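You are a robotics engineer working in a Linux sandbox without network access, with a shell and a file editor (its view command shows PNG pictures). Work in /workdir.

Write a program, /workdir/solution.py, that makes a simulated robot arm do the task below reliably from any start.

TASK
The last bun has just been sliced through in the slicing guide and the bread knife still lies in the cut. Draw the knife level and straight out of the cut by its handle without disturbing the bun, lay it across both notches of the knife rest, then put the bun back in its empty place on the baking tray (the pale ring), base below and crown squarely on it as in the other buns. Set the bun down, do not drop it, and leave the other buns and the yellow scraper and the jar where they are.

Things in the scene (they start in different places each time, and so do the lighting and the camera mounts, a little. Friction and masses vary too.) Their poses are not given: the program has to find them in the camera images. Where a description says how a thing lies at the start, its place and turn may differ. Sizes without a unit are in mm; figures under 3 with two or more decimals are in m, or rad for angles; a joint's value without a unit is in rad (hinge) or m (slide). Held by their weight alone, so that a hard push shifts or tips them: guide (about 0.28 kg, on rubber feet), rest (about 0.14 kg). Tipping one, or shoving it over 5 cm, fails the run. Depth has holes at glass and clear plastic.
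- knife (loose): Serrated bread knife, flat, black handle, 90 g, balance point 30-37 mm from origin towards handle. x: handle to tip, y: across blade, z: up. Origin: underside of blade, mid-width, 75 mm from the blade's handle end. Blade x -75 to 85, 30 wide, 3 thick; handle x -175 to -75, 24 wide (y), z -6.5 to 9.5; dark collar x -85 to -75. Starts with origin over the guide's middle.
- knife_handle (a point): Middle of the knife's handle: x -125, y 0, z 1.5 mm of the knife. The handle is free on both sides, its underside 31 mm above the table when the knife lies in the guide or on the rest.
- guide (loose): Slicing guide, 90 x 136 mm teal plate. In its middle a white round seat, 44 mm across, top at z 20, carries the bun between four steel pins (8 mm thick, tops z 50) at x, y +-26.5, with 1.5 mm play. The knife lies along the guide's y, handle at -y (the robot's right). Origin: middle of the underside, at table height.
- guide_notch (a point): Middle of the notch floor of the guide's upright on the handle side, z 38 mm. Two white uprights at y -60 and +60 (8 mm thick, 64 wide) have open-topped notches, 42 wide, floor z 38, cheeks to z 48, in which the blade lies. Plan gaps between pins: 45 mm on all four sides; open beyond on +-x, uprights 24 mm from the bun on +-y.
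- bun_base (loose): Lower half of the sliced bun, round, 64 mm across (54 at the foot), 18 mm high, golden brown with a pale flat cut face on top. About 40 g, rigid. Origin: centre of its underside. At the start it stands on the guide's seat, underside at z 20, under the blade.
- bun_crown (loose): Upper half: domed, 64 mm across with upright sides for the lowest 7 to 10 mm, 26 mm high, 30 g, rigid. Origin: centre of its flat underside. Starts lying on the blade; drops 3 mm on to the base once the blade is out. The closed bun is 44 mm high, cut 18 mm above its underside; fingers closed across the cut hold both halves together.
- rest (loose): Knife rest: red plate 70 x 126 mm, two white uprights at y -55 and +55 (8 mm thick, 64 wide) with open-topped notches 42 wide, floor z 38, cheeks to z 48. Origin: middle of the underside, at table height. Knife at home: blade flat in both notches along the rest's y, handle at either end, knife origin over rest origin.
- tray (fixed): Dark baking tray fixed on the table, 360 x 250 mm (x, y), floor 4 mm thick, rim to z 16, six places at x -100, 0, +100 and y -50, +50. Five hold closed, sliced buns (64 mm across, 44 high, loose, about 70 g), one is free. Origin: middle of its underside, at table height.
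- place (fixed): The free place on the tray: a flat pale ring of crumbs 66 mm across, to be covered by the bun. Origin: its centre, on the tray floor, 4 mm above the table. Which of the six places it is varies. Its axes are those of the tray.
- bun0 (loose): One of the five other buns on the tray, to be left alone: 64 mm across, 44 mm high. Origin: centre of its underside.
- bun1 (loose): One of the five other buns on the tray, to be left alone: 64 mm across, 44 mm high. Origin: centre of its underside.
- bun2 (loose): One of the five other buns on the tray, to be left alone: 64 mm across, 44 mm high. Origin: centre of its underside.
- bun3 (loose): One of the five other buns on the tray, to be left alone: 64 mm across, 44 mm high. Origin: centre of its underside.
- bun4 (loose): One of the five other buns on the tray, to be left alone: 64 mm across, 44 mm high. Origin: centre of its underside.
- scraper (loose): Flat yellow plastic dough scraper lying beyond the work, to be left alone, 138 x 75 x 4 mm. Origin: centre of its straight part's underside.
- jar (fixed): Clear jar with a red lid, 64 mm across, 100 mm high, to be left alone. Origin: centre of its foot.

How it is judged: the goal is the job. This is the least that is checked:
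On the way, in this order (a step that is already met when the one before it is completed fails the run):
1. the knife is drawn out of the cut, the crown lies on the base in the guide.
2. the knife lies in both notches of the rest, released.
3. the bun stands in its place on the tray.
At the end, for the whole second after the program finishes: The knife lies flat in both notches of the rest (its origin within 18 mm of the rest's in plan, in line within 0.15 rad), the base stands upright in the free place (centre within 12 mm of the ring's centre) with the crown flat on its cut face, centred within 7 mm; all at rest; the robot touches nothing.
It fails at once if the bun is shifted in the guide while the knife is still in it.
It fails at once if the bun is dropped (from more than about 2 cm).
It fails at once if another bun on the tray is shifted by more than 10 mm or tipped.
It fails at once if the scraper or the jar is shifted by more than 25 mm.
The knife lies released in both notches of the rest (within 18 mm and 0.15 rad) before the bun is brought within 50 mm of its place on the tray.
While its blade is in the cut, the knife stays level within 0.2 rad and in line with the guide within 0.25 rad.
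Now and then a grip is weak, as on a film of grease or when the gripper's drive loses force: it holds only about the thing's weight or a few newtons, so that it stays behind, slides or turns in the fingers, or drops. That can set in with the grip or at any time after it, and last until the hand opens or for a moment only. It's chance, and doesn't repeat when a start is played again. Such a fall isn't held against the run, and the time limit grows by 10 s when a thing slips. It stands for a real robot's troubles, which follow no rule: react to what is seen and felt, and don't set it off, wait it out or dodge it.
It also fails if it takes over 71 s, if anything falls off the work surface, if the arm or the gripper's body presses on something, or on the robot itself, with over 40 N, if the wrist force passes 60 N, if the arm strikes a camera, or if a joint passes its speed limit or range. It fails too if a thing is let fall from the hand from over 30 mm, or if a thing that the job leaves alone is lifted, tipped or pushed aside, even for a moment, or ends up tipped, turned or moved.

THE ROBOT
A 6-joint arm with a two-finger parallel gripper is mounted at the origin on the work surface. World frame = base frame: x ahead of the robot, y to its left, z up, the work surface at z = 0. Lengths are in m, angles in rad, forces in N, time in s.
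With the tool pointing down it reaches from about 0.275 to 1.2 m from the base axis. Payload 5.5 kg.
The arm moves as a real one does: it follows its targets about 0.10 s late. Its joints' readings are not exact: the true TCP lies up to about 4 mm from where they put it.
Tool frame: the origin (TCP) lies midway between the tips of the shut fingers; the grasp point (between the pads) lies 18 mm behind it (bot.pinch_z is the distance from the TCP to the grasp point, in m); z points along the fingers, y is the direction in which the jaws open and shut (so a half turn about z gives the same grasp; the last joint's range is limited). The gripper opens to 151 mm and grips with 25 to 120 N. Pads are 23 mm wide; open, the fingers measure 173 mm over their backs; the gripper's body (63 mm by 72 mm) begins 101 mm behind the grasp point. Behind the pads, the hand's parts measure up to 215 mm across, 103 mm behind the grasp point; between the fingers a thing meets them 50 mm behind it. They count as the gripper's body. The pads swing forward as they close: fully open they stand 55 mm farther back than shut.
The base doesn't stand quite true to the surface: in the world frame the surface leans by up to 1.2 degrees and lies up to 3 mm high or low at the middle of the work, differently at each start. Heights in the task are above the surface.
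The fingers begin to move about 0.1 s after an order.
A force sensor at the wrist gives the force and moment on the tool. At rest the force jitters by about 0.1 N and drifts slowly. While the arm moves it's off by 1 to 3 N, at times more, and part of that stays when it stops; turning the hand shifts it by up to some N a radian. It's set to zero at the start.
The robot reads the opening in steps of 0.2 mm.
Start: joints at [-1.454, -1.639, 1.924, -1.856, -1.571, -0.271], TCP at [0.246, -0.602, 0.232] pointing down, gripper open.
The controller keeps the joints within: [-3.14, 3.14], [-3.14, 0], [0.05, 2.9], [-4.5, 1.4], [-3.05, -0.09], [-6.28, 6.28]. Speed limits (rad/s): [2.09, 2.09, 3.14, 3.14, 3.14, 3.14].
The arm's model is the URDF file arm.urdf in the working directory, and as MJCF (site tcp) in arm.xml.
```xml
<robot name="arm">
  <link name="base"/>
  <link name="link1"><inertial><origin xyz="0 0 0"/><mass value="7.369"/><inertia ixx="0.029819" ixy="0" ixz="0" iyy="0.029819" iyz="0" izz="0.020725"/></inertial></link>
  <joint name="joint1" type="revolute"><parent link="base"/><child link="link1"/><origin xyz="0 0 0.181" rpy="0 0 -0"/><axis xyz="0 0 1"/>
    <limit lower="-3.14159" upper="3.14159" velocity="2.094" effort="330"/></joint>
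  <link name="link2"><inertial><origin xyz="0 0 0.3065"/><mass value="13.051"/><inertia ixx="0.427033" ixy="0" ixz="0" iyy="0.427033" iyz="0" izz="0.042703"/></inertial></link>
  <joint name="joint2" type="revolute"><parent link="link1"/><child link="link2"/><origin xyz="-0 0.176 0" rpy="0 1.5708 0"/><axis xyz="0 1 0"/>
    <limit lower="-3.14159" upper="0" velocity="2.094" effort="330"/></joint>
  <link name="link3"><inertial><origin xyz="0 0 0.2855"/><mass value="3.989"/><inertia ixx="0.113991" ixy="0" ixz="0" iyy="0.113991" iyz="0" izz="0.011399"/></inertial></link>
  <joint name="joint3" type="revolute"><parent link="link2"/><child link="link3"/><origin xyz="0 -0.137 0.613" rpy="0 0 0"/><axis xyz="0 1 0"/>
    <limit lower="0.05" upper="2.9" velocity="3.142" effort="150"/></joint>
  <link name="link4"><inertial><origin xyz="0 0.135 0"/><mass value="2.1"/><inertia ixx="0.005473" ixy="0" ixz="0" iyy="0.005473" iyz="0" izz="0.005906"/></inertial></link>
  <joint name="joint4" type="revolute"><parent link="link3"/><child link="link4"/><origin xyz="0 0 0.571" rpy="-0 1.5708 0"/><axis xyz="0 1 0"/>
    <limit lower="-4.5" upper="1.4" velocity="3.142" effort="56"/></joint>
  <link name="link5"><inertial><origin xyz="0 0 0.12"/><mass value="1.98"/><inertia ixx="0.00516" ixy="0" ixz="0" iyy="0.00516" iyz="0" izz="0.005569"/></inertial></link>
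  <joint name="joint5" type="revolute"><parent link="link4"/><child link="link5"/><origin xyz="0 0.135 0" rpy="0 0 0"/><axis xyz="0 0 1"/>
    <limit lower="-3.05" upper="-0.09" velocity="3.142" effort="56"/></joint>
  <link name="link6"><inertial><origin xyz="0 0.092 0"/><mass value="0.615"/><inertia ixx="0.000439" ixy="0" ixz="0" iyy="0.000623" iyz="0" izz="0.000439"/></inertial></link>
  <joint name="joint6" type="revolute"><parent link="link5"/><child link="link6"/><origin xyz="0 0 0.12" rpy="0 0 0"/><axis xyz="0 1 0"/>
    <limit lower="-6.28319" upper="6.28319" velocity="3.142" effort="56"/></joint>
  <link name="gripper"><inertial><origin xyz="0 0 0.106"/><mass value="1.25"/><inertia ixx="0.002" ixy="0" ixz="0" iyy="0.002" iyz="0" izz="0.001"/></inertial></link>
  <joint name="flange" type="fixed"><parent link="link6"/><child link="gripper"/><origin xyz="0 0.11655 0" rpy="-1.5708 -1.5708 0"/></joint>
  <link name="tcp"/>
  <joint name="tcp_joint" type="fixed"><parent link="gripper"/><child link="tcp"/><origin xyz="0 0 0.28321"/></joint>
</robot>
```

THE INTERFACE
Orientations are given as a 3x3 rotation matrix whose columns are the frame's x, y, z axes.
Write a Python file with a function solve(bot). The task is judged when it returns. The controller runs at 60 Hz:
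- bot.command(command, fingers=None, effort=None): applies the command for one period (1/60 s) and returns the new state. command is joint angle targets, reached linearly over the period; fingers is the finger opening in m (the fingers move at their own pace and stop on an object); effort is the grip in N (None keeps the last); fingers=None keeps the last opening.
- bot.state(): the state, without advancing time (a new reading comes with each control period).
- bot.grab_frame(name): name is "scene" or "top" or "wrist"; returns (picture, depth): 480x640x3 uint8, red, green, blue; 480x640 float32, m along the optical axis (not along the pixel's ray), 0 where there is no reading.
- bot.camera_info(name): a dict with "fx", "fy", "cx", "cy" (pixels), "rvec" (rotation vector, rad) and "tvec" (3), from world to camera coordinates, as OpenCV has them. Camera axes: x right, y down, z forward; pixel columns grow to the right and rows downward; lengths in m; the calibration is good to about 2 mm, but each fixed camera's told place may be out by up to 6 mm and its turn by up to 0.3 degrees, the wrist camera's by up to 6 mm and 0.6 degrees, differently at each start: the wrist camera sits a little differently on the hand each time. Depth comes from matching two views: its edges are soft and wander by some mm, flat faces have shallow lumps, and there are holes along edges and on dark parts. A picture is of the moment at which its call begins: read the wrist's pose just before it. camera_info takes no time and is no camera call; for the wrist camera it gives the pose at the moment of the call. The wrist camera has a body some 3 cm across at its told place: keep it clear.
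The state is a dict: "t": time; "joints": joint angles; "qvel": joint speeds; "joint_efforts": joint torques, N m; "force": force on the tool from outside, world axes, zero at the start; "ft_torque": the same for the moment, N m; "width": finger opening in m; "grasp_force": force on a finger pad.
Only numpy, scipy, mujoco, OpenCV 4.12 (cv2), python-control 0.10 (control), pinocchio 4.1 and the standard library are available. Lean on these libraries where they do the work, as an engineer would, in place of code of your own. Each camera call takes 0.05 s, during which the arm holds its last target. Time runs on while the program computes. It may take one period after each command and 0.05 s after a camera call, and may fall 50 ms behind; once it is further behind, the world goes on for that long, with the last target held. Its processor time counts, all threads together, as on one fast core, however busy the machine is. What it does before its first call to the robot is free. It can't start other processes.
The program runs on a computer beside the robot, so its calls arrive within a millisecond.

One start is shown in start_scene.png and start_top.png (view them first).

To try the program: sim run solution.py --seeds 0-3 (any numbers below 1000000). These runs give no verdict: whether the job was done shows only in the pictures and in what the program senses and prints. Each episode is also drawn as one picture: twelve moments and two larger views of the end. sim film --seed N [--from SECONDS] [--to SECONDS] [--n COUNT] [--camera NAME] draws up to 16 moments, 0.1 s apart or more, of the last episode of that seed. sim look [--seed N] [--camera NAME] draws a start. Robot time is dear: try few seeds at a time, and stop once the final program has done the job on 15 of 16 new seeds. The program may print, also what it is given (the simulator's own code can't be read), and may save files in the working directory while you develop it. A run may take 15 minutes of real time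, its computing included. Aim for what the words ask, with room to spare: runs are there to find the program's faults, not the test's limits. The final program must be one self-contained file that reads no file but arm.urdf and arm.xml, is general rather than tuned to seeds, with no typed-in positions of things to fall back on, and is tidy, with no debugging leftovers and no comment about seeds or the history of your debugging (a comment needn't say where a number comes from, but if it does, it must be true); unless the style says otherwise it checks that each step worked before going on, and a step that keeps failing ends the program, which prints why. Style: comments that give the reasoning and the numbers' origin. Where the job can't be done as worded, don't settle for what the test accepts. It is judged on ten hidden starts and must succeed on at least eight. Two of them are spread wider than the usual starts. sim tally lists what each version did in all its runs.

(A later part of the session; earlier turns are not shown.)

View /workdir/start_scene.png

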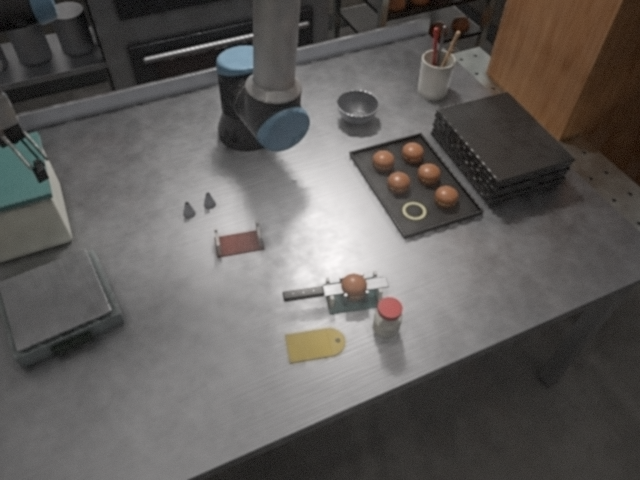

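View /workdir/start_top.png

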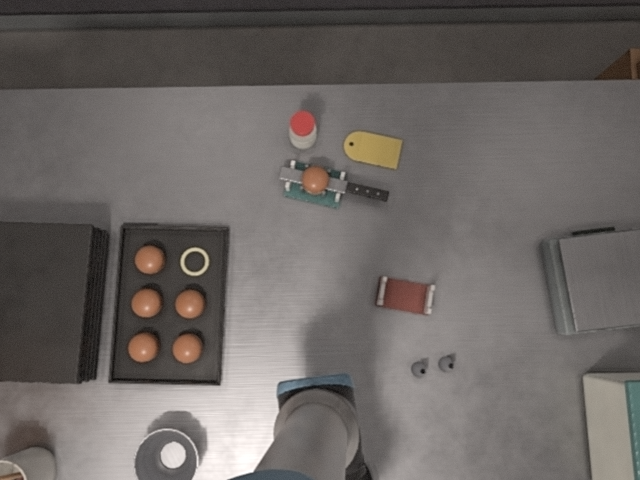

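```bash
cd /workdir; cat > solution.py <<'E'
"""Draw the bread knife out of the bun, lay it on its rest and put the bun back on the tray.

The top camera gives a rough plan of the table. Whatever is gripped or aimed at is then measured
with the wrist camera, whose mount is first calibrated by looking at the bun from two sides. The
wrist camera also watches what the hand holds; after a slip the thing is put down or searched
for, and gripped anew.

Positions are in the table frame (z along the surface's normal, z = 0 on it), in m and rad.
A hand pose is (x, y, z, yaw, pitch) of the TCP: the fingers point down, yaw is the heading of the
tool's x axis (the wrist camera's side), and a positive pitch dips that axis.
"""
from collections import namedtuple

import cv2
import mujoco
import numpy as np
from scipy.interpolate import CubicSpline
from scipy.optimize import least_squares
from scipy.spatial.transform import Rotation

cv2.setNumThreads(1)

# Sizes from the task's description.
PERIOD = 1 / 60
JOINT_SPEED = np.array([2.09, 2.09, 3.14, 3.14, 3.14, 3.14])
PAD_HALF, FINGER_THICK = 0.0115, 0.011
HANDLE_LENGTH, HANDLE_WIDTH, HANDLE_THICK = 0.100, 0.024, 0.016
HANDLE_X, TIP_X = -0.125, 0.085     # handle's middle and blade's tip, along the knife
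HANDLE_TOP = 0.0095                 # above the blade's underside
HANDLE_STEP = 0.0065                # handle's top above the blade's top
NOTCH_Z, CHEEK_Z, PIN_Z, SEAT_Z, TRAY_Z, RIM_Z = 0.038, 0.048, 0.050, 0.020, 0.004, 0.016
GUIDE_SPAN, REST_SPAN = 0.060, 0.055    # from the middle to each upright
BUN_RADIUS, BASE_HEIGHT, CROWN_HEIGHT = 0.032, 0.018, 0.026
BUN_HEIGHT = BASE_HEIGHT + CROWN_HEIGHT

# The knife is gripped 30 mm behind the handle's front: near the balance point, so that its weight
# twists it little, with the pads clear of the collar and 70 mm of handle behind them.
GRIP_X = -0.105
KNIFE_OPENING, KNIFE_FORCE = 0.044, 70.0
# At 76 mm the fingers have 6 mm to the bun and 7 mm to the guide's uprights.
BUN_OPENING, BUN_FORCE = 0.076, 30.0
LEAST_FORCE, MOST_FORCE = 25.0, 120.0
LOOK_OPENING, LOOK_Z = 0.110, 0.125     # fingers out of the picture, and above the 100 mm jar
GAP = 0.014                             # kept between a carried thing and what it passes over
# Far end of the finger links' flat faces in the tool frame at LOOK_OPENING, as calibrate() sees
# it. Measured by touching the table with the fingertips and comparing with the table's depth.
LINK_END_Z = -0.0897

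Shot = namedtuple("Shot", "rgb depth info tool_p tool_R")
Frame = namedtuple("Frame", "R p")
Spot = namedtuple("Spot", "xy yaw z")           # a guide or rest; z is its notch floor
Knife = namedtuple("Knife", "xy yaw pitch top")  # xy and top: middle of the handle's top face
Held = namedtuple("Held", "front top pitch")    # knife in the tool frame: see knife_in_hand()
Piece = namedtuple("Piece", "xy top height")    # base, crown or closed bun


class Failure(Exception):
    """The job cannot go on."""


class Slip(Exception):
    """The thing in the hand has moved in the fingers or left them."""


# ---------------------------------------------------------------- geometry

def heading(yaw):
    return np.array([np.cos(yaw), np.sin(yaw)])


def across(yaw):
    return heading(yaw + np.pi / 2)


def nearest_angle(angle, to, period=2 * np.pi):
    return angle + period * np.round((to - angle) / period)


def distance(a, b):
    return np.linalg.norm(np.asarray(a)[..., :2] - b[:2], axis=-1)


def to_local(points, xy, yaw):
    """Plan coordinates (along, across) of points in the frame at xy with heading yaw."""
    return (points[..., :2] - xy) @ np.column_stack([heading(yaw), across(yaw)])


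def pose_at(xy, z, yaw, pitch=0.0):
    return np.array([xy[0], xy[1], z, yaw, pitch])


def at_height(pose, z):
    return pose_at(pose, z, pose[3], pose[4])


def tool_rotation(yaw, pitch):
    return Rotation.from_euler("ZY", [yaw, pitch]).as_matrix() * [1, -1, -1]


def pad_retreat(opening):
    """How far the pads stand back from the TCP: an 80 mm arc gives the stated 55 mm when open."""
    return 0.080 - np.sqrt(0.080 ** 2 - (opening / 2 + 0.0005) ** 2)


def fit_surface(points):
    """Frame lying on the work surface, from points most of which are on it."""
    points = points[np.abs(points[:, 2]) < 0.035]
    A = np.column_stack([points[:, :2], np.ones(len(points))])
    near = np.ones(len(points), bool)
    for limit in (0.010, 0.005, 0.003, 0.002, 0.002, 0.002, 0.002):
        slope = np.linalg.lstsq(A[near], points[near, 2], rcond=None)[0]
        near = np.abs(A @ slope - points[:, 2]) < limit
    tilt = Rotation.from_rotvec([slope[1], -slope[0], 0.0])
    return Frame(tilt.as_matrix(), np.array([0.0, 0.0, slope[2]]))


# A shape is a list of boxes (x0, x1, y0, y1, underside) in plan about the TCP, x along the hand's
# heading, the underside measured up from the TCP. Obstacles are points on top of things.

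def hand_shape(opening):
    half, back = opening / 2, pad_retreat(opening)
    # The links, as the wrist camera shows them: 42 mm thick, reaching 35 mm beyond the pads'
    # faces, and beginning 40 mm above the tips.
    return [(-PAD_HALF, PAD_HALF, half, half + FINGER_THICK, back),
            (-PAD_HALF, PAD_HALF, -half - FINGER_THICK, -half, back),
            (-0.021, 0.021, -half - 0.035, half + 0.035, back + 0.040)]


def knife_shape(held):
    return [(held.front - HANDLE_LENGTH, held.front, -0.012, 0.012, held.top - HANDLE_THICK),
            (held.front, held.front + 0.160, -0.015, 0.015, held.top - HANDLE_TOP)]


def bun_shape(underside):
    return [(-BUN_RADIUS, BUN_RADIUS, -BUN_RADIUS, BUN_RADIUS, underside)]


def box_distance(local, box):
    dx = np.maximum(np.maximum(box[0] - local[:, 0], local[:, 0] - box[1]), 0)
    dy = np.maximum(np.maximum(box[2] - local[:, 1], local[:, 1] - box[3]), 0)
    return np.hypot(dx, dy)


def clearance(obstacles, pose, shape):
    """Least plan distance from the shape to obstacles that reach up to within 2 mm of it."""
    local = to_local(obstacles, pose[:2], pose[3])
    return min(box_distance(local[obstacles[:, 2] > pose[2] + box[4] - 0.002], box).min(initial=1.0)
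               for box in shape)


def passing_height(obstacles, start, goal, shape):
    """Lowest TCP height at which the shape passes GAP above all within 15 mm of its way."""
    obstacles = obstacles[distance(obstacles, (start + goal) / 2) < distance(start, goal) / 2 + 0.3]
    height = 0.0
    steps = int((distance(start, goal) + 0.2 * abs(goal[3] - start[3])) / 0.02) + 2
    for pose in np.linspace(start, goal, steps):
        local = to_local(obstacles, pose[:2], pose[3])
        for box in shape:
            below = obstacles[box_distance(local, box) < 0.015, 2].max(initial=0.0)
            height = max(height, below + GAP - box[4])
    return height


def block(xy, yaw, x0, x1, half_width, top):
    """Obstacle points, at most 4 mm apart, on a rectangle."""
    along, side = np.meshgrid(np.linspace(x0, x1, int((x1 - x0) / 0.004) + 2),
                              np.linspace(-half_width, half_width, int(half_width / 0.002) + 2))
    plan = xy + along.reshape(-1, 1) * heading(yaw) + side.reshape(-1, 1) * across(yaw)
    return np.column_stack([plan, np.full(len(plan), top)])


def disc(xy, top, radius=BUN_RADIUS):
    turns = heading(np.linspace(0, 2 * np.pi, 60)).T
    plan = np.vstack([xy + r * turns for r in (radius, radius / 2)])
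    return np.column_stack([plan, np.full(len(plan), top)])


def stand_points(spot, span, half_width):
    """Obstacle points of the guide or the rest: a plate and two uprights."""
    return np.vstack([block(spot.xy, spot.yaw, -span - 0.008, span + 0.008, half_width, RIM_Z)]
                     + [block(spot.xy, spot.yaw, s - 0.004, s + 0.004, 0.032, PIN_Z)
                        for s in (-span, span)])


def knife_points(knife):
    return block(knife.xy, knife.yaw, -HANDLE_LENGTH / 2, TIP_X - HANDLE_X, 0.015, knife.top)


# ---------------------------------------------------------------- perception

class View:
    """A picture with a 3D point for each pixel; the camera's pose sets the points' frame."""

    def __init__(self, shot, camera):
        self.info, self.camera = shot.info, camera
        depth = cv2.medianBlur(shot.depth, 3)       # closes the pinholes in the depth
        depth[depth == 0] = np.nan
        u = (np.arange(640, dtype=np.float32) - self.info["cx"]) / np.float32(self.info["fx"])
        v = (np.arange(480, dtype=np.float32) - self.info["cy"]) / np.float32(self.info["fy"])
        rays = cv2.merge([(u * depth).astype(np.float32), (v[:, None] * depth).astype(np.float32), depth])
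        self.xyz = cv2.transform(rays, np.column_stack([camera.R, camera.p]))
        self.z = self.xyz[..., 2]
        self.hue, self.saturation, self.value = cv2.split(cv2.cvtColor(shot.rgb, cv2.COLOR_RGB2HSV))

    def colour(self, hue_from, hue_to, saturation):
        """Mask of a range of OpenCV hues (0 to 180, wrapping) above a saturation."""
        in_range = (self.hue.astype(np.int16) - hue_from) % 180 <= hue_to - hue_from
        return in_range & (self.saturation >= saturation)

    # In the pictures the hue is 10-11 on crust, 3-5 on the rest, 20-30 on crumb and the scraper,
    # and 68-101 on the guide.
    def crust(self):
        return self.colour(8, 15, 60)

    def crumb(self):
        return self.colour(16, 35, 20) & (self.value > 110)

    def between(self, low, high):
        return (self.z > low) & (self.z < high)

    def within(self, xy, radius):
        x, y = np.float32(xy)
        return (self.xyz[..., 0] - x) ** 2 + (self.xyz[..., 1] - y) ** 2 < radius ** 2

    def blobs(self, mask, thinnest):
        """Points of each connected part of a mask, largest first, without what is too thin."""
        size = max(2, round(thinnest * self.info["fx"] / self.camera.p[2]))
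        kernel = cv2.getStructuringElement(cv2.MORPH_ELLIPSE, (size, size))
        solid = cv2.morphologyEx(mask.astype(np.uint8), cv2.MORPH_CLOSE, np.ones((3, 3), np.uint8))
        solid = cv2.morphologyEx(solid, cv2.MORPH_OPEN, kernel)
        _, labels, stats, _ = cv2.connectedComponentsWithStats(solid)
        found = [self.xyz[(labels == k) & mask].astype(float)
                 for k in 1 + np.argsort(-stats[1:, cv2.CC_STAT_AREA])[:12]]
        return [points for points in found if len(points) >= 20]

    def brightness(self, plan, z):
        """Log brightness at a grid of plan points (rows, columns, 2) lying at height z."""
        points = np.dstack([plan, np.broadcast_to(z, plan.shape[:2])])
        seen = (points - self.camera.p) @ self.camera.R
        u = seen[..., 0] / seen[..., 2] * self.info["fx"] + self.info["cx"]
        v = seen[..., 1] / seen[..., 2] * self.info["fy"] + self.info["cy"]
        return np.log(10 + cv2.remap(self.value.astype(np.float32), u.astype(np.float32),
                                     v.astype(np.float32), cv2.INTER_LINEAR,
                                     borderMode=cv2.BORDER_REPLICATE))

    def floor_around(self, xy):
        """Height of what a bun at xy stands on: the low end of the heights just outside it."""
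        around = self.z[self.within(xy, 0.050) & ~self.within(xy, 0.038)]
        return float(np.percentile(around, 20))


def told_camera(info):
    R = cv2.Rodrigues(np.asarray(info["rvec"], float))[0].T
    return Frame(R, -R @ np.asarray(info["tvec"], float))


def seen_from(frame, pose):
    """A pose given in the world, expressed in a frame."""
    return Frame(frame.R.T @ pose.R, frame.R.T @ (pose.p - frame.p))


def surface_in(view):
    return fit_surface(view.xyz[::4, ::4][view.saturation[::4, ::4] < 60].astype(float))


def outline(points):
    """Centre, length, width and heading of the smallest plan rectangle around points."""
    centre, (a, b), degrees = cv2.minAreaRect((points[:, :2] * 1000).astype(np.float32))
    yaw = np.radians(degrees if a >= b else degrees + 90)
    return np.array(centre) / 1000, max(a, b) / 1000, min(a, b) / 1000, yaw


def fit_dome(points):
    """Plan centre, top height and rise of a crown, its dome taken as half an ellipsoid."""
    guess = np.append(outline(points)[0], [np.percentile(points[:, 2], 95), 0.018])
    points = points[::len(points) // 1500 + 1]
    for _ in range(3):
        cap = points[distance(points, guess) < 0.027]   # depth is soft at the rim

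        def misfit(p):
            fall = 1 - np.sqrt(np.maximum(1 - (distance(cap, p) / BUN_RADIUS) ** 2, 1e-3))
            return p[2] - p[3] * fall - cap[:, 2]
        guess = least_squares(misfit, guess, loss="soft_l1", f_scale=0.001, x_scale=0.001).x
    return guess[:2], guess[2], guess[3]


def find_ring(view, xy, reach, z, step):
    """Centre of the pale ring (66 mm across, 7 mm wide in the pictures) within reach of xy."""
    def grid(half):
        ticks = np.arange(-round(half / step), round(half / step) + 1) * step
        return np.dstack(np.meshgrid(ticks, ticks, indexing="ij"))
    pattern = (np.abs(np.linalg.norm(grid(0.042), axis=2) - 0.0295) < 0.0035).astype(np.float32)
    plan = xy + grid(reach + 0.042)
    match = cv2.matchTemplate(view.brightness(plan, z), pattern, cv2.TM_CCOEFF_NORMED)
    row, column = np.unravel_index(np.argmax(match), match.shape)
    if match[row, column] < 0.55:
        raise Failure("the free place on the tray is not to be seen")
    return plan[row + len(pattern) // 2, column + len(pattern) // 2]


def find_stand(view, rough, span):
    """Guide or rest, from the tops of its four cheeks, which stand 26.5 mm off its centre line."""
    tops = view.xyz[view.between(CHEEK_Z - 0.006, CHEEK_Z + 0.008) & view.within(rough.xy, 0.09)
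                    & ~view.crust()].astype(float)
    xy, yaw = rough.xy, rough.yaw
    corners = np.array([[s * span, t * 0.0265] for s in (-1, 1) for t in (-1, 1)])
    for reach in (0.015, 0.010):
        local = to_local(tops, xy, yaw)
        cheeks = [tops[distance(local, corner) < reach] for corner in corners]
        if min(map(len, cheeks)) < 20:
            raise Failure("the uprights of the guide or the rest are not where expected")
        middles = np.array([cheek.mean(axis=0) for cheek in cheeks])
        xy = middles[:, :2].mean(axis=0)
        axis = middles[2:].sum(axis=0) - middles[:2].sum(axis=0)
        yaw = nearest_angle(np.arctan2(axis[1], axis[0]), yaw)
    top = np.mean([np.percentile(cheek[:, 2], 75) for cheek in cheeks])
    return Spot(xy, yaw, top - (CHEEK_Z - NOTCH_Z))


def find_handle(view, xy, reach):
    """Points of the knife's handle: a dark raised bar of the right size near xy, or None."""
    raised = view.between(0.009, 0.075) & view.within(xy, reach) & (view.saturation < 70)
    best, least = None, 0.030
    for darkest in range(60, 200, 20):      # how dark the handle looks depends on the light
        for points in view.blobs(raised & (view.value < darkest), 0.007):
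            _, length, width, _ = outline(points)
            error = abs(length - HANDLE_LENGTH) + 2 * abs(width - HANDLE_WIDTH)
            if error < least:
                best, least = points, error
        if least < 0.010:
            break
    return best


def find_knife(view, xy):
    """The knife whose handle lies near xy in a wrist view, or None."""
    handle = find_handle(view, xy, 0.11)
    if handle is None:
        return None
    xy, _, _, yaw = outline(handle)
    points = view.xyz[view.within(xy, 0.09) & (view.z < 0.09)].astype(float)
    along, side = to_local(points, xy, yaw).T
    face = (np.abs(along) < 0.042) & (np.abs(side) < 0.006)
    slope, top = np.polyfit(along[face], points[face, 2], 1)
    # The blade goes on from one end, a step lower than the handle's top.
    on_blade = np.abs(points[:, 2] - (top + slope * along - HANDLE_STEP)) < 0.003
    ahead, behind = (np.sum(on_blade & (np.abs(side) < 0.008) & (end * along > 0.056)) for end in (1, -1))
    if max(ahead, behind) < 50:
        return None
    if behind > ahead:
        yaw, slope = yaw + np.pi, -slope
    return refine_knife(view, Knife(xy, yaw, -np.arctan(slope), top))


def refine_knife(view, knife):
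    """Sideways place and heading from the handle's long edges, sharper in colour than in depth."""
    along = np.linspace(-0.040, 0.042, 42)
    shifts = np.arange(-0.003, 0.00301, 0.0002)
    z = knife.top - np.tan(knife.pitch) * along
    best = (-np.inf, 0.0, 0.0)
    for turn in np.arange(-0.04, 0.0401, 0.004):
        side = shifts[:, None] + turn * along
        plan = knife.xy + along[:, None] * heading(knife.yaw) + side[..., None] * across(knife.yaw)
        contrast = sum(sign * view.brightness(plan + edge * (HANDLE_WIDTH / 2 + sign * 0.001)
                                              * across(knife.yaw), z).mean(axis=1)
                       for edge in (-1, 1) for sign in (-1, 1))
        best = max(best, (contrast.max(), shifts[contrast.argmax()], turn))
    return knife._replace(xy=knife.xy + best[1] * across(knife.yaw), yaw=knife.yaw + best[2])


def knife_in_hand(view):
    """The held knife from a view in the tool frame, or None if no handle is between the pads.

    front: how far the handle's front end is ahead of the pads' middle; top: how far its top face
    is above the TCP; pitch: how much the tip dips.
    """
    strip = view.xyz[(np.abs(view.xyz[..., 1]) < 0.006) & view.between(-0.062, 0.15)].astype(float)
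    x, up = strip[:, 0], -strip[:, 2]
    face = (x > -0.015) & (x < 0.012) & (up > -0.010)
    if face.sum() < 60:
        return None
    slope, top = np.polyfit(x[face], up[face], 1)
    lower = (x > 0) & (np.abs(up - (top + slope * x - HANDLE_STEP)) < HANDLE_STEP / 2)
    if lower.sum() < 60:
        return None
    front = np.percentile(x[lower], 1)
    # The first 35 mm of blade, which the bun never hides, make the pitch more exact.
    face = (x > -0.015) & (x < front - 0.005) & (np.abs(up - top - slope * x) < 0.003)
    blade = lower & (x > front + 0.005) & (x < front + 0.035)
    both = face | blade
    slope, top = np.polyfit(x[both], (up + HANDLE_STEP * blade)[both], 1)
    return Held(front, top, -np.arctan(slope))


def piece_in_hand(view):
    """Height above the TCP of the top of the held piece of bun, or None if there is none."""
    middle = view.z[view.within((0, 0), 0.010) & view.between(-0.060, 0.005) & (view.saturation > 20)]
    return -float(np.median(middle)) if len(middle) > 100 else None


# ---------------------------------------------------------------- arm and cameras

class Robot:
    """Straight moves of the hand, gripping, and pictures, all in the table frame."""

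    def __init__(self, bot):
        self.bot = bot
        self.model = mujoco.MjModel.from_xml_path("arm.xml")
        self.data = mujoco.MjData(self.model)
        self.state = bot.state()
        self.target = np.array(self.state["joints"])
        self.opening, self.effort = self.state["width"], None
        self.table = Frame(np.eye(3), np.zeros(3))
        self.mount = seen_from(self.forward(self.target), told_camera(bot.camera_info("wrist")))

    def forward(self, joints):
        self.data.qpos[:] = joints
        mujoco.mj_kinematics(self.model, self.data)
        return Frame(self.data.site_xmat[0].reshape(3, 3).copy(), self.data.site_xpos[0].copy())

    def inverse(self, pose, joints):
        R = self.table.R @ tool_rotation(pose[3], pose[4])
        p = self.table.R @ pose[:3] + self.table.p
        jacobian = np.zeros((6, 6))
        for _ in range(20):
            now = self.forward(joints)
            error = np.append(p - now.p, Rotation.from_matrix(R @ now.R.T).as_rotvec())
            if np.abs(error).max() < 1e-5:
                low, high = self.model.jnt_range.T
                if np.all((joints > low) & (joints < high)):
                    return joints
                break
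            mujoco.mj_comPos(self.model, self.data)
            mujoco.mj_jacSite(self.model, self.data, jacobian[:3], jacobian[3:], 0)
            joints = joints + np.linalg.solve(jacobian, error)
        raise Failure(f"the hand cannot reach {np.round(pose, 3)}")

    @property
    def pose(self):
        """The commanded hand pose. With the hand down its yaw is joint 1 less joint 6."""
        tool = seen_from(self.table, self.forward(self.target))
        yaw = nearest_angle(np.arctan2(tool.R[1, 0], tool.R[0, 0]), self.target[0] - self.target[5])
        return np.array([*tool.p, yaw, -np.arcsin(tool.R[2, 0])])

    def step(self):
        self.state = self.bot.command(self.target, fingers=self.opening, effort=self.effort)

    def wait(self, seconds):
        for _ in range(round(seconds / PERIOD)):
            self.step()

    def move(self, goal, speed=0.6, acceleration=1.8, watch=None, settle=0.2):
        """Straight minimum-jerk move. watch() is called 4 times a second and may raise Slip."""
        start = self.pose
        length = np.linalg.norm(goal[:3] - start[:3])
        turn = np.abs(goal[3:] - start[3:]).max()
        shares = np.linspace(0, 1, int(length / 0.04 + turn / 0.4) + 4)
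        knots = [self.target]
        for share in shares[1:]:
            knots.append(self.inverse(start + share * (goal - start), knots[-1]))
        path = CubicSpline(shares, knots)
        # A minimum-jerk move peaks at 1.875 times the mean speed and at 5.77 length / time^2.
        # Turns count as the way of a point 0.15 m out; joints stay under 70 % of their limits.
        way = max(length, 0.15 * turn)
        seconds = max(1.875 * way / speed, np.sqrt(5.77 * way / acceleration), 0.15,
                      1.875 * (np.abs(path(shares, 1)) / JOINT_SPEED).max() / 0.7)
        t = np.linspace(0, 1, int(seconds / PERIOD) + 2)[1:]
        progress = t ** 3 * (10 - 15 * t + 6 * t ** 2)
        for k, share in enumerate(progress):
            self.target = path(share)
            self.step()
            if watch and k % 15 == 14:
                try:
                    watch()
                except Slip:
                    self.wait(0.2)
                    raise
        self.wait(settle)

    def touch_down(self, lowest, speed=0.007, limit=2.5):
        """Creep down until the hand meets something or reaches height lowest; True if it met.

        Contact builds up about 27 N per mm of target (measured on the table), so on contact the
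        target is put back to where the arm is instead of letting its lag run out.
        """
        pose = self.pose
        rest = []
        for _ in range(5):
            self.step()
            rest.append(self.state["force"][2])
        for k in range(int((pose[2] - lowest) / (speed * PERIOD)) + 8):   # 8 periods for the lag
            pose[2] = max(pose[2] - speed * PERIOD, lowest)
            self.target = self.inverse(pose, self.target)
            self.step()
            if self.state["force"][2] - np.mean(rest) > limit:
                self.target = np.array(self.state["joints"])
                self.wait(0.1)
                return True
        return False

    def fingers(self, opening, effort=None):
        """Order an opening and wait until the fingers have stopped; returns their opening."""
        self.opening, self.effort = opening, effort
        widths = []
        while len(widths) < 15 or (abs(widths[-1] - widths[-6]) > 0.0003 and len(widths) < 90):
            self.step()
            widths.append(self.state["width"])
        return widths[-1]

    def shoot(self, name="wrist"):
        tool = self.forward(self.bot.state()["joints"])
        info = self.bot.camera_info(name)
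        return Shot(*self.bot.grab_frame(name), info, tool.p, tool.R)

    def wrist_camera(self, shot):
        return Frame(shot.tool_R @ self.mount.R, shot.tool_p + shot.tool_R @ self.mount.p)

    def view(self, shot=None):
        shot = shot or self.shoot()
        return View(shot, seen_from(self.table, self.wrist_camera(shot)))

    def hand_view(self, shot=None):
        """Wrist view with its points in the tool frame."""
        return View(shot or self.shoot(), self.mount)

    def top_view(self, shift=(0.0, 0.0)):
        """Top view levelled on the surface as that camera sees it, and that surface."""
        shot = self.shoot("top")
        camera = told_camera(shot.info)
        surface = surface_in(View(shot, camera))
        camera = seen_from(surface, camera)
        return View(shot, Frame(camera.R, camera.p + [*shift, 0.0])), surface

    def calibrate(self, first, second, bun_xy):
        """Correct the wrist camera's mount from two shots of the bun, half a turn apart.

        Errors of the mount change sign with the half turn, so the mean of the two views is true:
        the surface's normals give the mount's tilt and the bun's places its sideways shift. Its
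        height and its turn about the fingers' axis come from the finger links in the picture.
        Returns the bun's place.
        """
        def surface(shot):
            return surface_in(View(shot, self.wrist_camera(shot)))

        def turn_mount(rotation_vector):
            R = Rotation.from_rotvec(rotation_vector).as_matrix() @ self.mount.R
            self.mount = self.mount._replace(R=R)

        def bun(shot):
            view = self.view(shot)
            found = view.blobs(view.crust() & view.between(0.04, 0.09) & view.within(bun_xy, 0.06), 0.005)
            if not found:
                raise Failure("the wrist camera does not see the bun in the guide")
            return fit_dome(found[0])[0]

        def links():
            # The outer links' faces are the flat parts nearest the camera, about 21 mm off the axis.
            points = self.hand_view(second).xyz.reshape(-1, 3)
            points = points[(points[:, 2] > -0.170) & (points[:, 2] < -0.040)]
            far = points[(points[:, 2] > -0.110) & (np.abs(points[:, 0] - 0.021) < 0.005)]
            return points[np.abs(points[:, 0] - np.median(far[:, 0])) < 0.0015].astype(float)

        normals = [surface(shot).R[:, 2] for shot in (first, second)]
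        turn_mount(second.tool_R.T @ np.cross(normals[1], normals[0]) / 2)
        for _ in range(2):
            error = np.append(bun(first) - bun(second), 0.0) / 2
            self.mount = self.mount._replace(p=self.mount.p + second.tool_R.T @ self.table.R @ error)
            faces = links()
            turn_mount([0.0, 0.0, np.polyfit(faces[:, 1], faces[:, 0], 1)[0] / 2])
        rise = LINK_END_Z - np.percentile(links()[:, 2], 98)
        self.mount = self.mount._replace(p=self.mount.p + [0.0, 0.0, rise])
        self.table = surface(second)
        seen = bun(first), bun(second)
        if distance(*seen) > 0.003 or abs(rise) > 0.010:
            raise Failure("the wrist camera could not be calibrated")
        return np.mean(seen, axis=0)


# ---------------------------------------------------------------- the job

class Job:
    def __init__(self, bot):
        self.robot = Robot(bot)
        self.things = {}        # obstacle points by name

    def say(self, text):
        print(f"{self.robot.state['t']:5.1f} s  {text}")

    def obstacles(self, *without):
        return np.vstack([points for name, points in self.things.items() if name not in without])

    def travel(self, goal, shape=None, **how):
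        """Move to a pose, rising first and staying as high as the things on the way demand."""
        robot = self.robot
        start = robot.pose
        height = passing_height(self.obstacles(), start, goal, shape or hand_shape(robot.opening))
        if height > start[2] + 0.001:
            robot.move(at_height(start, max(height, min(goal[2], LOOK_Z))), **how, settle=0)
        if height > goal[2] + 0.001:
            robot.move(at_height(goal, height), **how, settle=0)
        robot.move(goal, **how)

    def look(self, xy, yaw, behind=0.05, z=LOOK_Z):
        """Wrist view of xy; with the TCP a little behind it the fingers hide none of it."""
        self.travel(pose_at(xy - behind * heading(yaw), z, yaw))
        return self.robot.view()

    def look_from_top(self):
        """Top view with the arm back at its start, where it hides nothing."""
        self.travel(self.home)
        return self.robot.top_view(self.top_shift)[0]

    def free_pose(self, pose, shape):
        """The nearest place to pose where the shape can come down on bare table."""
        obstacles = self.obstacles()
        obstacles = obstacles[distance(obstacles, pose) < 0.5]
        ticks = np.arange(-0.20, 0.201, 0.02)
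        places = pose[:2] + np.dstack(np.meshgrid(ticks, ticks)).reshape(-1, 2)
        for xy in places[np.argsort(distance(places, pose))]:
            low = pose_at(xy, -0.02, pose[3])
            if 0.34 < np.linalg.norm(xy) < 0.85 and clearance(obstacles, low, shape) > 0.012:
                return pose_at(xy, pose[2], pose[3])
        raise Failure("there is no free place on the table to put the slipping thing down")

    # ------------------------------------------------------------ survey

    def survey(self):
        robot = self.robot
        top, robot.table = robot.top_view()
        self.home = at_height(robot.pose, robot.pose[2] + 0.02)
        x, y = top.xyz[..., 0], top.xyz[..., 1]
        work = (x > 0.15) & (x < 1.0) & (np.abs(y) < 0.6)

        domes = [outline(points) for points in top.blobs(work & top.crust() & top.between(0.015, 0.09), 0.015)]
        buns = [xy for xy, length, width, _ in domes if 0.045 < width and length < 0.085]
        teal = top.xyz[work & top.colour(62, 108, 28) & (top.z < 0.04)]
        teal_near = [np.sum(distance(teal, xy) < 0.07) for xy in buns]
        if len(buns) < 2 or max(teal_near) < 30:
            raise Failure("the bun in the guide is not to be seen")
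        bun_xy = buns.pop(int(np.argmax(teal_near)))
        # The handle is at the robot's right of the bun.
        handle = find_handle(top, bun_xy + [0.0, HANDLE_X], 0.10)
        if handle is None:
            raise Failure("the knife is not to be seen")
        axis = bun_xy - outline(handle)[0]
        yaw = np.arctan2(axis[1], axis[0])
        plates = [outline(points) for points in top.blobs(work & top.colour(-8, 7, 60) & (top.z < 0.03), 0.02)]
        plates = [plate for plate in plates if 0.080 < plate[1] < 0.140 and 0.050 < plate[2] < 0.090]
        if not plates:
            raise Failure("the knife rest is not to be seen")
        rest_xy, rest_yaw = plates[0][0], nearest_angle(plates[0][3], np.pi / 2, np.pi)
        ring_xy = find_ring(top, np.mean(buns, axis=0), 0.18, TRAY_Z, 0.002)

        robot.opening = LOOK_OPENING
        robot.move(pose_at(bun_xy, LOOK_Z, yaw - np.pi))
        first = robot.shoot()
        robot.move(pose_at(bun_xy, LOOK_Z, yaw))
        true_xy = robot.calibrate(first, robot.shoot(), bun_xy)

        shift = self.top_shift = true_xy - bun_xy
        self.guide = find_stand(robot.view(first), Spot(true_xy, yaw, NOTCH_Z), GUIDE_SPAN)
        self.rest = Spot(rest_xy + shift, rest_yaw, NOTCH_Z)
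        self.ring = ring_xy + shift
        self.other_buns = [xy + shift for xy in buns]
        self.map_things(top)

    def map_things(self, top):
        """Obstacles: the known things by their sizes, and whatever else the top camera shows."""
        # That camera's depth is lumpy by some mm, so flat things are told by colour: the scraper is
        # yellow and the tray is dark. They count as high as the tray's rim.
        dark = top.value < 0.55 * np.median(top.value[top.between(-0.005, 0.005)])
        marked = (top.z > 0.010) | ((dark | top.colour(16, 35, 70)) & (top.z > -0.02))
        marked = cv2.morphologyEx(marked.astype(np.uint8), cv2.MORPH_OPEN, np.ones((2, 2), np.uint8))
        points = top.xyz[::2, ::2][marked[::2, ::2] > 0] + [*self.top_shift, 0.0]
        points[:, 2] = np.maximum(points[:, 2], RIM_Z)
        # The robot's own shoulder fills the first 0.29 m around its base.
        points = points[(np.linalg.norm(points[:, :2], axis=1) > 0.29) & (points[:, 2] < 0.2)]
        for spot, box in ((self.guide, (-0.190, 0.100, -0.030, 0.030)),
                          (self.guide, (-0.075, 0.075, -0.050, 0.050)),
                          (self.rest, (-0.075, 0.075, -0.045, 0.045))):
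            points = points[box_distance(to_local(points, spot.xy, spot.yaw), box) > 0]
        for xy in self.other_buns:
            points[distance(points, xy) < BUN_RADIUS + 0.012, 2] = RIM_Z
        guide = self.guide
        self.things = {
            "clutter": points,
            "other buns": np.vstack([disc(xy, TRAY_Z + BUN_HEIGHT) for xy in self.other_buns]),
            "guide": np.vstack([stand_points(guide, GUIDE_SPAN, 0.045),
                                block(guide.xy, guide.yaw, -0.0305, 0.0305, 0.0305, PIN_Z)]),
            "rest": stand_points(self.rest, REST_SPAN, 0.035),
            "crown": disc(guide.xy, SEAT_Z + BUN_HEIGHT + 0.003)}

    # ------------------------------------------------------------ knife

    def plan_knife_home(self):
        """Measure the rest and choose the knife's origin and heading on it.

        The handle may point either way and overhangs by 120 mm, where a bun or the guide may be.
        The knife lies centred unless that leaves under 10 mm; then it uses part of its play: up to
        3.5 of the 6 mm in each notch, and up to 10 of the 16 mm between handle and upright.
        """
        rest = self.rest = find_stand(self.look(self.rest.xy, self.rest.yaw), self.rest, REST_SPAN)
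        self.things["rest"] = stand_points(rest, REST_SPAN, 0.035)
        obstacles = self.obstacles("rest")
        obstacles = obstacles[(distance(obstacles, rest.xy) < 0.23) & (obstacles[:, 2] > RIM_Z)]
        held = Held(0.030, 0.024, 0.0)
        shape = knife_shape(held) + hand_shape(HANDLE_WIDTH + 0.010)
        options = []
        for half_turns in (0, 1):
            for forward in (0.0, 0.005, 0.010):
                for near in (0.0, -0.0035, 0.0035):
                    for far in (0.0, -0.0035, 0.0035):
                        yaw = rest.yaw - half_turns * np.pi + (far - near) / (2 * REST_SPAN)
                        xy = rest.xy + forward * heading(yaw) + (near + far) / 2 * across(yaw)
                        hand = pose_at(xy + GRIP_X * heading(yaw), NOTCH_Z + HANDLE_TOP - held.top, yaw)
                        room = clearance(obstacles, hand, shape)
                        cost = 0.002 * half_turns + 0.2 * forward + 0.3 * (abs(near) + abs(far))
                        options.append((min(room, 0.010) - cost, room, xy, yaw))
        _, room, *self.knife_home = max(options, key=lambda option: option[0])
        if room < 0.001:
            raise Failure("the knife cannot lie on the rest without touching something else")

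    def locate_knife(self, xy, yaw):
        """The knife, looked for with its handle near xy, then further afield."""
        robot = self.robot
        robot.opening = LOOK_OPENING
        knife = find_knife(self.look(xy, yaw, 0.03), xy)
        for wider in (lambda: self.look(xy, yaw, 0.0, 0.28), self.look_from_top):
            if knife is not None:
                break
            handle = find_handle(wider(), xy, 0.4)
            if handle is not None:
                xy, _, _, line = outline(handle)
                knife = find_knife(self.look(xy, nearest_angle(line, yaw, np.pi), 0.03), xy)
        if knife is None:
            raise Failure("the knife is not to be seen")
        # Headings from -135 to 225 degrees keep the last joint well within its range.
        return knife._replace(yaw=nearest_angle(knife.yaw, np.pi / 4))

    def knife_is_home(self, knife):
        along, side = to_local(knife.xy - HANDLE_X * heading(knife.yaw), self.rest.xy, self.rest.yaw)
        skew = nearest_angle(knife.yaw - self.rest.yaw, 0.0, np.pi)
        return (abs(along) < 0.015 and abs(side) < 0.007 and abs(skew) < 0.11 and abs(knife.pitch) < 0.03
                and abs(knife.top - HANDLE_TOP - self.rest.z) < 0.003)

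    def drawn(self, origin):
        """How far a knife with this origin has been drawn from the middle of the guide."""
        return -to_local(origin, self.guide.xy, self.guide.yaw)[0]

    def knife_in_guide(self, knife):
        origin = knife.xy - HANDLE_X * heading(knife.yaw)
        return (abs(nearest_angle(knife.yaw - self.guide.yaw, 0.0)) < 0.25 and -0.02 < self.drawn(origin) < 0.12
                and abs(to_local(origin, self.guide.xy, self.guide.yaw)[1]) < 0.015)

    def grip_knife(self, knife):
        robot = self.robot

        def grip_pose(knife):
            ahead = GRIP_X - HANDLE_X
            top = knife.top - np.tan(knife.pitch) * ahead
            # The pads reach 8 mm below the handle, or to 2 mm above the table.
            depth = min(HANDLE_THICK + 0.008, top - 0.001 - PAD_HALF * abs(knife.pitch))
            xy = knife.xy + (ahead - depth * np.sin(knife.pitch)) * heading(knife.yaw)
            return pose_at(xy, top - depth * np.cos(knife.pitch), knife.yaw, knife.pitch)

        robot.opening = KNIFE_OPENING
        self.travel(at_height(grip_pose(knife), knife.top + 0.015))
        # A second look from close by takes out what is left of the arm's and camera's errors.
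        grip = grip_pose(refine_knife(robot.view(), knife))
        self.come_down(grip, knife.top < 0.030)
        width = robot.fingers(0.0, KNIFE_FORCE)
        self.held = knife_in_hand(robot.hand_view())
        if abs(width - HANDLE_WIDTH) > 0.004 or self.held is None:
            self.held = None
            raise Slip("the handle is not between the pads")

    def come_down(self, grip, near_floor):
        """Lower the open hand to a grip, by feel if the fingertips end close to the floor."""
        robot = self.robot
        robot.move(at_height(grip, grip[2] + 0.004 * near_floor), speed=0.15, acceleration=0.8)
        if near_floor and robot.touch_down(grip[2]):
            robot.move(at_height(robot.pose, robot.pose[2] + 0.001))

    def knife_origin(self):
        """Plan position of the held knife's origin, 75 mm beyond the handle's front."""
        pose = self.robot.pose
        return pose[:2] + (self.held.front + 0.075) * heading(pose[3])

    def watch_knife(self, may_turn=False):
        robot = self.robot
        self.held = knife_in_hand(robot.hand_view())
        if self.held is None or robot.state["width"] < HANDLE_WIDTH - 0.006:
            raise Slip("the knife has left the pads")
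        if abs(self.held.pitch) > 0.06 and not may_turn:
            raise Slip("the knife has turned in the fingers")

    def draw_knife(self):
        """Pull the knife along its own length until its tip is 8 mm past the guide's plate."""
        robot = self.robot
        needed = TIP_X + 0.068 + 0.008
        # Raised 1 mm, the blade does not press on the base even if the way dips a little.
        robot.move(at_height(robot.pose, robot.pose[2] + 0.001), settle=0)
        front = self.held.front

        def watch():
            self.watch_knife(may_turn=True)
            if self.held.front - front > 0.003:
                # Its balance point passes the upright after 27 mm; until then it is safe to let go.
                if self.drawn(self.knife_origin()) < 0.027:
                    raise Slip("the knife stays behind in the cut")
                robot.effort = MOST_FORCE

        for _ in range(4):
            way = needed - self.drawn(self.knife_origin())
            if way < 0.004:
                return
            pose = robot.pose
            robot.move(pose_at(pose[:2] - way * heading(pose[3]), pose[2], pose[3]),
                       speed=0.09, acceleration=0.3, watch=watch)
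            watch()
        raise Slip("the knife does not follow the hand")

    def lay_knife(self):
        robot = self.robot
        self.watch_knife()
        origin, yaw = self.knife_home

        def lay_pose(rise):
            """Hand pose that has the blade level, at home, and so much above the notch floors."""
            R = tool_rotation(yaw, -self.held.pitch)
            top = np.array([self.held.front + 0.075, 0.0, 0.0])
            top[2] = top[0] * np.tan(self.held.pitch) - self.held.top
            tcp = np.append(origin, self.rest.z + HANDLE_TOP + rise) - R @ top
            return np.array([*tcp, yaw, -self.held.pitch])

        shape = knife_shape(self.held) + hand_shape(HANDLE_WIDTH)
        over = lay_pose(0.0)
        over[2] = passing_height(self.obstacles(), over, over, shape)
        self.travel(over, shape, speed=0.3, acceleration=0.7, watch=self.watch_knife)
        self.watch_knife()
        robot.move(lay_pose(0.003), speed=0.1, acceleration=0.5)
        robot.touch_down(lay_pose(-0.0005)[2], limit=2.0)
        self.let_go(HANDLE_WIDTH + 0.010)

    def let_go(self, opening):
        """Open a crack first, so that the thing settles between the pads, then rise clear."""
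        robot = self.robot
        robot.fingers(robot.state["width"] + 0.002)
        robot.fingers(opening)
        robot.move(at_height(robot.pose, robot.pose[2] + 0.055), speed=0.25, settle=0)

    def put_knife_down(self):
        """Get a slipping knife on to bare table and let go. Returns where its handle should be."""
        robot = self.robot
        self.held = knife_in_hand(robot.hand_view())
        holding = robot.state["width"] > HANDLE_WIDTH - 0.006
        held = self.held or Held(0.030, 0.024, 0.0)
        in_cut = (self.held and robot.pose[2] < NOTCH_Z and distance(self.knife_origin(), self.guide.xy) < 0.045)
        if holding and not in_cut:
            shape = knife_shape(held) + hand_shape(KNIFE_OPENING)
            reach = held.front + 0.160
            # A drooping tip is on the table or above it; it must stay put while the knife flattens.
            droop = np.clip(robot.pose[4] + held.pitch, 0.0, 1.3)
            slide = reach * (1 - np.cos(droop))
            pose = robot.pose
            flat = self.free_pose(pose_at(pose[:2] - slide * heading(pose[3]), pose[2], pose[3]), shape)
            tip = flat[:2] + reach * heading(flat[3])
            robot.effort = LEAST_FORCE
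            robot.move(pose_at(flat[:2] + slide * heading(flat[3]), pose[2], pose[3]), speed=0.25, settle=0)
            low = max(0.004, HANDLE_THICK + 0.004 - held.top)
            for angle in np.linspace(droop, 0.0, int(droop / 0.3) + 2):
                z = min(robot.pose[2], low + reach * np.sin(angle))
                robot.move(pose_at(tip - reach * np.cos(angle) * heading(flat[3]), z, flat[3]),
                           speed=0.15, acceleration=0.8, settle=0)
            robot.wait(0.1)
        pose = robot.pose
        self.let_go(KNIFE_OPENING)
        return pose[:2] + (held.front - HANDLE_LENGTH / 2) * heading(pose[3])

    def move_knife(self):
        xy, yaw = self.guide.xy + HANDLE_X * heading(self.guide.yaw), self.guide.yaw
        for attempts_left in range(5, -1, -1):
            knife = self.locate_knife(xy, yaw)
            if self.knife_is_home(knife):
                self.things["knife"] = knife_points(knife)
                self.say("the knife lies on the rest")
                return
            if not attempts_left:
                raise Failure("the knife could not be laid on the rest")
            try:
                self.grip_knife(knife)
                if self.knife_in_guide(knife):
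                    self.draw_knife()
                    self.say("the knife is out of the cut")
                self.lay_knife()
                xy = self.knife_home[0] + HANDLE_X * heading(self.knife_home[1])
            except Slip as slip:
                self.say(str(slip))
                xy = self.put_knife_down()
            yaw = self.robot.pose[3]

    # ------------------------------------------------------------ bun

    def measure_ring(self):
        view = self.look(self.ring, 0.0)
        self.ring_z = float(np.median(view.z[view.within(self.ring, 0.020)]))
        self.ring = find_ring(view, self.ring, 0.02, self.ring_z, 0.0005)

    def in_guide(self, xy):
        return distance(xy, self.guide.xy) < 0.008

    def loose(self, view):
        """Mask of what is high enough to be a piece of bun, without the five other buns."""
        mask = view.between(0.011, 0.10)
        for xy in self.other_buns:
            mask &= ~view.within(xy, BUN_RADIUS + 0.005)
        return mask

    def pieces_in(self, view, xy):
        """The pieces of the bun within 0.1 m of xy in a wrist view, by name.

        "bun": crown on base; "crown" and "base": upright by themselves (a base also when a crown
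        lies askew on it); "overturned": a half that is upside down.
        """
        loose = self.loose(view) & view.within(xy, 0.1 + BUN_RADIUS)
        found = {}
        for points in view.blobs(loose & view.crust(), 0.020):
            if outline(points)[2] < 0.045:
                continue
            centre, top, rise = fit_dome(points)
            floor = self.guide.z - NOTCH_Z + SEAT_Z if self.in_guide(centre) else view.floor_around(centre)
            if rise < 0.008:
                found["overturned"] = Piece(centre, top, BASE_HEIGHT)
            elif top - floor > BUN_HEIGHT - 0.004:
                found["bun"] = Piece(centre, top, BUN_HEIGHT)
            else:
                found["crown"] = Piece(centre, top, CROWN_HEIGHT)
        for points in view.blobs(loose & view.crumb(), 0.004)[:1]:
            centre, radius = cv2.minEnclosingCircle((points[:, :2] * 1000).astype(np.float32))
            centre, top = np.array(centre) / 1000, float(np.median(points[:, 2]))
            if radius < 22:
                continue
            if not self.in_guide(centre) and top - view.floor_around(centre) > BASE_HEIGHT + 0.004:
                found["overturned"] = Piece(centre, top, CROWN_HEIGHT)
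                continue
            found["base"] = Piece(centre, top, BASE_HEIGHT)
            if "bun" in found:
                found["crown"] = found.pop("bun")._replace(height=CROWN_HEIGHT)
        return found

    def locate_bun(self, hints):
        """Both halves of the bun, looked for at the hinted places, then further afield."""
        self.robot.opening = LOOK_OPENING
        found = {}

        def search(places):
            for xy in places:
                if not any(distance(xy, piece.xy) < 0.03 for piece in found.values()):
                    view = self.look(xy, 0.0)
                    for name, piece in self.pieces_in(view, xy).items():
                        found[name] = piece
                        self.seen[name] = view
                if "overturned" in found:
                    raise Failure("a half of the bun lies upside down, and the hand cannot turn it over")
                if "bun" in found or len(found) == 2:
                    return True
            return False

        def candidates(view):
            mask = self.loose(view) & (view.crust() | view.crumb()) & view.within(hints[0], 0.5)
            shapes = [outline(points) for points in view.blobs(mask, 0.02)]
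            return [xy for xy, length, width, _ in shapes if width > 0.035 and length < 0.14]

        self.seen = {}
        if not (search(hints) or search(candidates(self.look(hints[0], 0.0, 0.0, 0.30)))
                or search(candidates(self.look_from_top()))):
            raise Failure("the halves of the bun are not both to be seen")
        for name in ("base", "crown", "bun"):
            self.things.pop(name, None)
        self.things.update({name: disc(piece.xy, piece.top) for name, piece in found.items()})
        return found

    def roomiest_yaw(self, obstacles, xy, z, prefer):
        """Hand heading, within a quarter turn of prefer, that leaves the open fingers most room."""
        obstacles = obstacles[(distance(obstacles, xy) < 0.12) & (distance(obstacles, xy) > BUN_RADIUS + 0.004)]
        shape = hand_shape(BUN_OPENING)
        return max(prefer + np.radians(np.arange(-90, 90, 10)),
                   key=lambda yaw: min(clearance(obstacles, pose_at(xy, z, yaw), shape), 0.015)
                   - 0.002 * abs(yaw - prefer))

    def move_piece(self, name, piece, xy, floor):
        """Carry a piece of the bun to xy and set it down on what is there at height floor."""
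        robot = self.robot
        view = self.seen[name]
        # The pads reach 12 mm below the cut of a closed bun; a crown is upright only for its
        # lowest 7 mm, so there they go down to 2 mm above its underside.
        tips = 0.002 if name == "crown" else 0.006
        z = piece.top - piece.height + tips - pad_retreat(2 * BUN_RADIUS)
        if self.in_guide(piece.xy):
            # The draw leaves the crown some mm off along the guide, so closing that way squares it.
            self.guide = find_stand(view, self.guide, GUIDE_SPAN)
            grip = pose_at(self.guide.xy, z, self.guide.yaw - np.pi / 2)
        else:
            near = view.xyz[::3, ::3][view.between(TRAY_Z + 0.004, 0.10)[::3, ::3]]
            grip = pose_at(piece.xy, z, self.roomiest_yaw(near, piece.xy, z, 0.0))
        robot.opening = BUN_OPENING
        self.travel(at_height(grip, piece.top + 0.005))
        self.come_down(grip, name == "crown")
        del self.things[name]
        if abs(robot.fingers(0.0, BUN_FORCE) - 2 * BUN_RADIUS) > 0.004:
            self.say(f"the {name} is not squarely between the pads")
            return self.let_go(BUN_OPENING)
        grip = robot.pose
        gripped = piece_in_hand(robot.hand_view())

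        def watch():
            """How far the piece has sunk in the fingers."""
            shot = robot.shoot()
            top = piece_in_hand(robot.hand_view(shot))
            if top is None or gripped is None or robot.state["width"] < 2 * BUN_RADIUS - 0.012:
                raise Slip(f"the {name} has left the pads")
            if name == "bun":
                view = robot.view(shot)
                if np.sum(view.crumb() & self.loose(view)) > 400:
                    raise Slip("the base has parted from the crown")
            return gripped - top

        underside = piece.top - piece.height - grip[2]
        shape = bun_shape(underside) + hand_shape(2 * BUN_RADIUS)
        try:
            clear = passing_height(self.obstacles(), grip, grip, shape)
            robot.move(at_height(grip, max(clear, grip[2] + 0.02)), speed=0.08, acceleration=0.4, watch=watch)
            if watch() > 0.003:
                raise Slip(f"the {name} slides in the fingers")
        except Slip as slip:
            self.say(str(slip))
            return self.set_down(grip, 0.016)
        over = pose_at(xy, floor - underside, 0.0)
        over[3] = self.roomiest_yaw(self.obstacles(), xy, over[2], grip[3])
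        try:
            self.travel(at_height(over, passing_height(self.obstacles(), over, over, shape)), shape,
                        speed=0.3, acceleration=0.7, watch=watch)
            sunk = watch()
        except Slip as slip:
            self.say(str(slip))
            return self.put_crown_aside(shape)
        self.set_down(at_height(over, over[2] + sunk), 0.005)

    def set_down(self, pose, by_feel):
        """Lower what the hand holds to a pose, the last part of the way by feel, and let go."""
        robot = self.robot
        if robot.state["width"] > 2 * BUN_RADIUS - 0.012:
            if robot.pose[2] > pose[2] + by_feel:
                robot.move(at_height(pose, pose[2] + by_feel), speed=0.1, acceleration=0.5)
            robot.touch_down(pose[2] - 0.004, speed=0.007 if by_feel < 0.01 else 0.012)
        self.let_go(BUN_OPENING)

    def put_crown_aside(self, shape):
        """After a loss on the way, set what the hand may still hold down on bare table."""
        robot = self.robot
        self.lost_at = robot.pose[:2]
        if robot.state["width"] > 2 * BUN_RADIUS - 0.012:
            view = robot.view()
            fallen = view.xyz[::4, ::4][(self.loose(view) & view.crumb())[::4, ::4]]
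            self.things["base"] = np.vstack([fallen, disc(self.lost_at, TRAY_Z + BASE_HEIGHT, 0.045)])
            free = self.free_pose(robot.pose, bun_shape(0.0) + hand_shape(BUN_OPENING)[:2])
            self.travel(free, shape, speed=0.3, acceleration=0.7)
            top = piece_in_hand(robot.hand_view()) or 0.0
            # Down until the crown or the fingertips meet the table.
            return self.set_down(at_height(free, max(CROWN_HEIGHT - top, -pad_retreat(2 * BUN_RADIUS))), 0.005)
        self.let_go(BUN_OPENING)

    def move_bun(self):
        hints = [self.guide.xy]
        for attempts_left in range(6, -1, -1):
            found = self.locate_bun(hints)
            bun, base, crown = (found.get(name) for name in ("bun", "base", "crown"))
            if bun and distance(bun.xy, self.ring) < 0.006:
                self.say("the bun stands in its place")
                return
            if not attempts_left:
                raise Failure("the bun could not be put in its place")
            self.lost_at = None
            if bun:
                name, xy, floor = "bun", self.ring, self.ring_z
            elif distance(base.xy, self.ring) < 0.006:
                name, xy, floor = "crown", base.xy, base.top
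            elif distance(base.xy, crown.xy) < 2 * BUN_RADIUS - 0.004 or distance(crown.xy, self.ring) < 0.085:
                # The crown covers the base or is in its way.
                shape = bun_shape(0.0) + hand_shape(BUN_OPENING)[:2]
                name, xy, floor = "crown", self.free_pose(pose_at(crown.xy, 0.0, 0.0), shape)[:2], 0.0
            else:
                name, xy, floor = "base", self.ring, self.ring_z
            self.move_piece(name, found[name], xy, floor)
            hints = [self.robot.pose[:2]] + ([] if self.lost_at is None else [self.lost_at])
            hints += [piece.xy for other, piece in found.items() if other != name] + [found[name].xy]

    def run(self):
        self.survey()
        self.plan_knife_home()
        self.move_knife()
        self.measure_ring()
        self.move_bun()


def solve(bot):
    job = Job(bot)
    try:
        job.run()
    except Failure as failure:
        job.say(f"stopped: {failure}")
E
cat > dev.py <<'E'
# development wrapper: records frames and states, prints the values of chosen functions
import pickle, traceback, time, numpy as np, os
np.set_printoptions(precision=4,suppress=True,linewidth=200)
G={'__name__':'sol'}; exec(compile(open('/workdir/solution.py').read(),'solution.py','exec'),G)
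CFG={}; exec(open('/workdir/cfg.py').read(),CFG)
class Proxy:
    def __init__(s,b): s.b=b; s.log=[]; s.frames=[]; s.pinch_z=b.pinch_z; s.hook=None; s.ev=[]
    def state(s): return s.b.state()
    def camera_info(s,n): return s.b.camera_info(n)
    def grab_frame(s,n):
        st=s.b.state(); i=s.b.camera_info(n); f=s.b.grab_frame(n); s.frames.append((n,st,i,f[0],f[1].copy())); return f
    def command(s,q,fingers=None,effort=None):
        if s.hook: fingers,effort=s.hook(s,fingers,effort)
        st=s.b.command(q,fingers=fingers,effort=effort); s.log.append((st['t'],*st['force'],*st['ft_torque'],st['width'],st['grasp_force'],*st['joints'])); return st
def solve(bot):
    P=Proxy(bot); J=[]
    def tr(o,n,show,get=None):
        f=o[n] if isinstance(o,dict) else getattr(o,n)
        def w(*a,**k):
            t=bot.state()['t']; P.ev.append((t,n,'in'))
            r=f(*a,**k)
            m=f"{t:.2f}-{bot.state()['t']:.2f} f{len(P.frames)-1} {n} {show(r,a)}"; P.ev.append((t,n,m))
            if n not in CFG.get('QUIET',()): print(m)
            return r
        if isinstance(o,dict): o[n]=w
        else: setattr(o,n,w)
    fl=lambda r:None if r is None else np.hstack([np.ravel(x) for x in r])
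    for n in('find_stand','find_knife','refine_knife','knife_in_hand'): tr(G,n,lambda r,a:fl(r))
    tr(G,'find_ring',lambda r,a:r); tr(G,'piece_in_hand',lambda r,a:r)
    R,Jb=G['Robot'],G['Job']
    tr(R,'calibrate',lambda r,a:(r,a[0].mount.p)); tr(R,'touch_down',lambda r,a:(r,round(a[1],4),a[0].pose)); tr(R,'fingers',lambda r,a:(round(r,4),round(a[0].state['grasp_force'],1)))
    tr(Jb,'pieces_in',lambda r,a:{k:fl(v) for k,v in r.items()}); tr(Jb,'plan_knife_home',lambda r,a:(fl(a[0].knife_home)-fl(a[0].rest)[:3]))
    for n in('lay_knife','draw_knife','move_piece'): tr(Jb,n,lambda r,a:'')
    tr(Jb,'survey',lambda r,a:J.append(a[0]) or '')
    if 'setup' in CFG: CFG['setup'](P,G,J)
    try: G['solve'](P)
    except Exception: print(traceback.format_exc())
    k=int(P.frames[0][2]['tvec'][2]*1e5); print('saved',k)
    j=J[0] if J else None
    pickle.dump(dict(frames=P.frames,log=np.array(P.log),ev=P.ev,mount=j and tuple(j.robot.mount),table=j and tuple(j.robot.table),things=j and j.things),open(f'/workdir/d/r_{k}.pkl','wb'))
E
echo "QUIET=()" > cfg.py; time sim run dev.py --seeds 1
```

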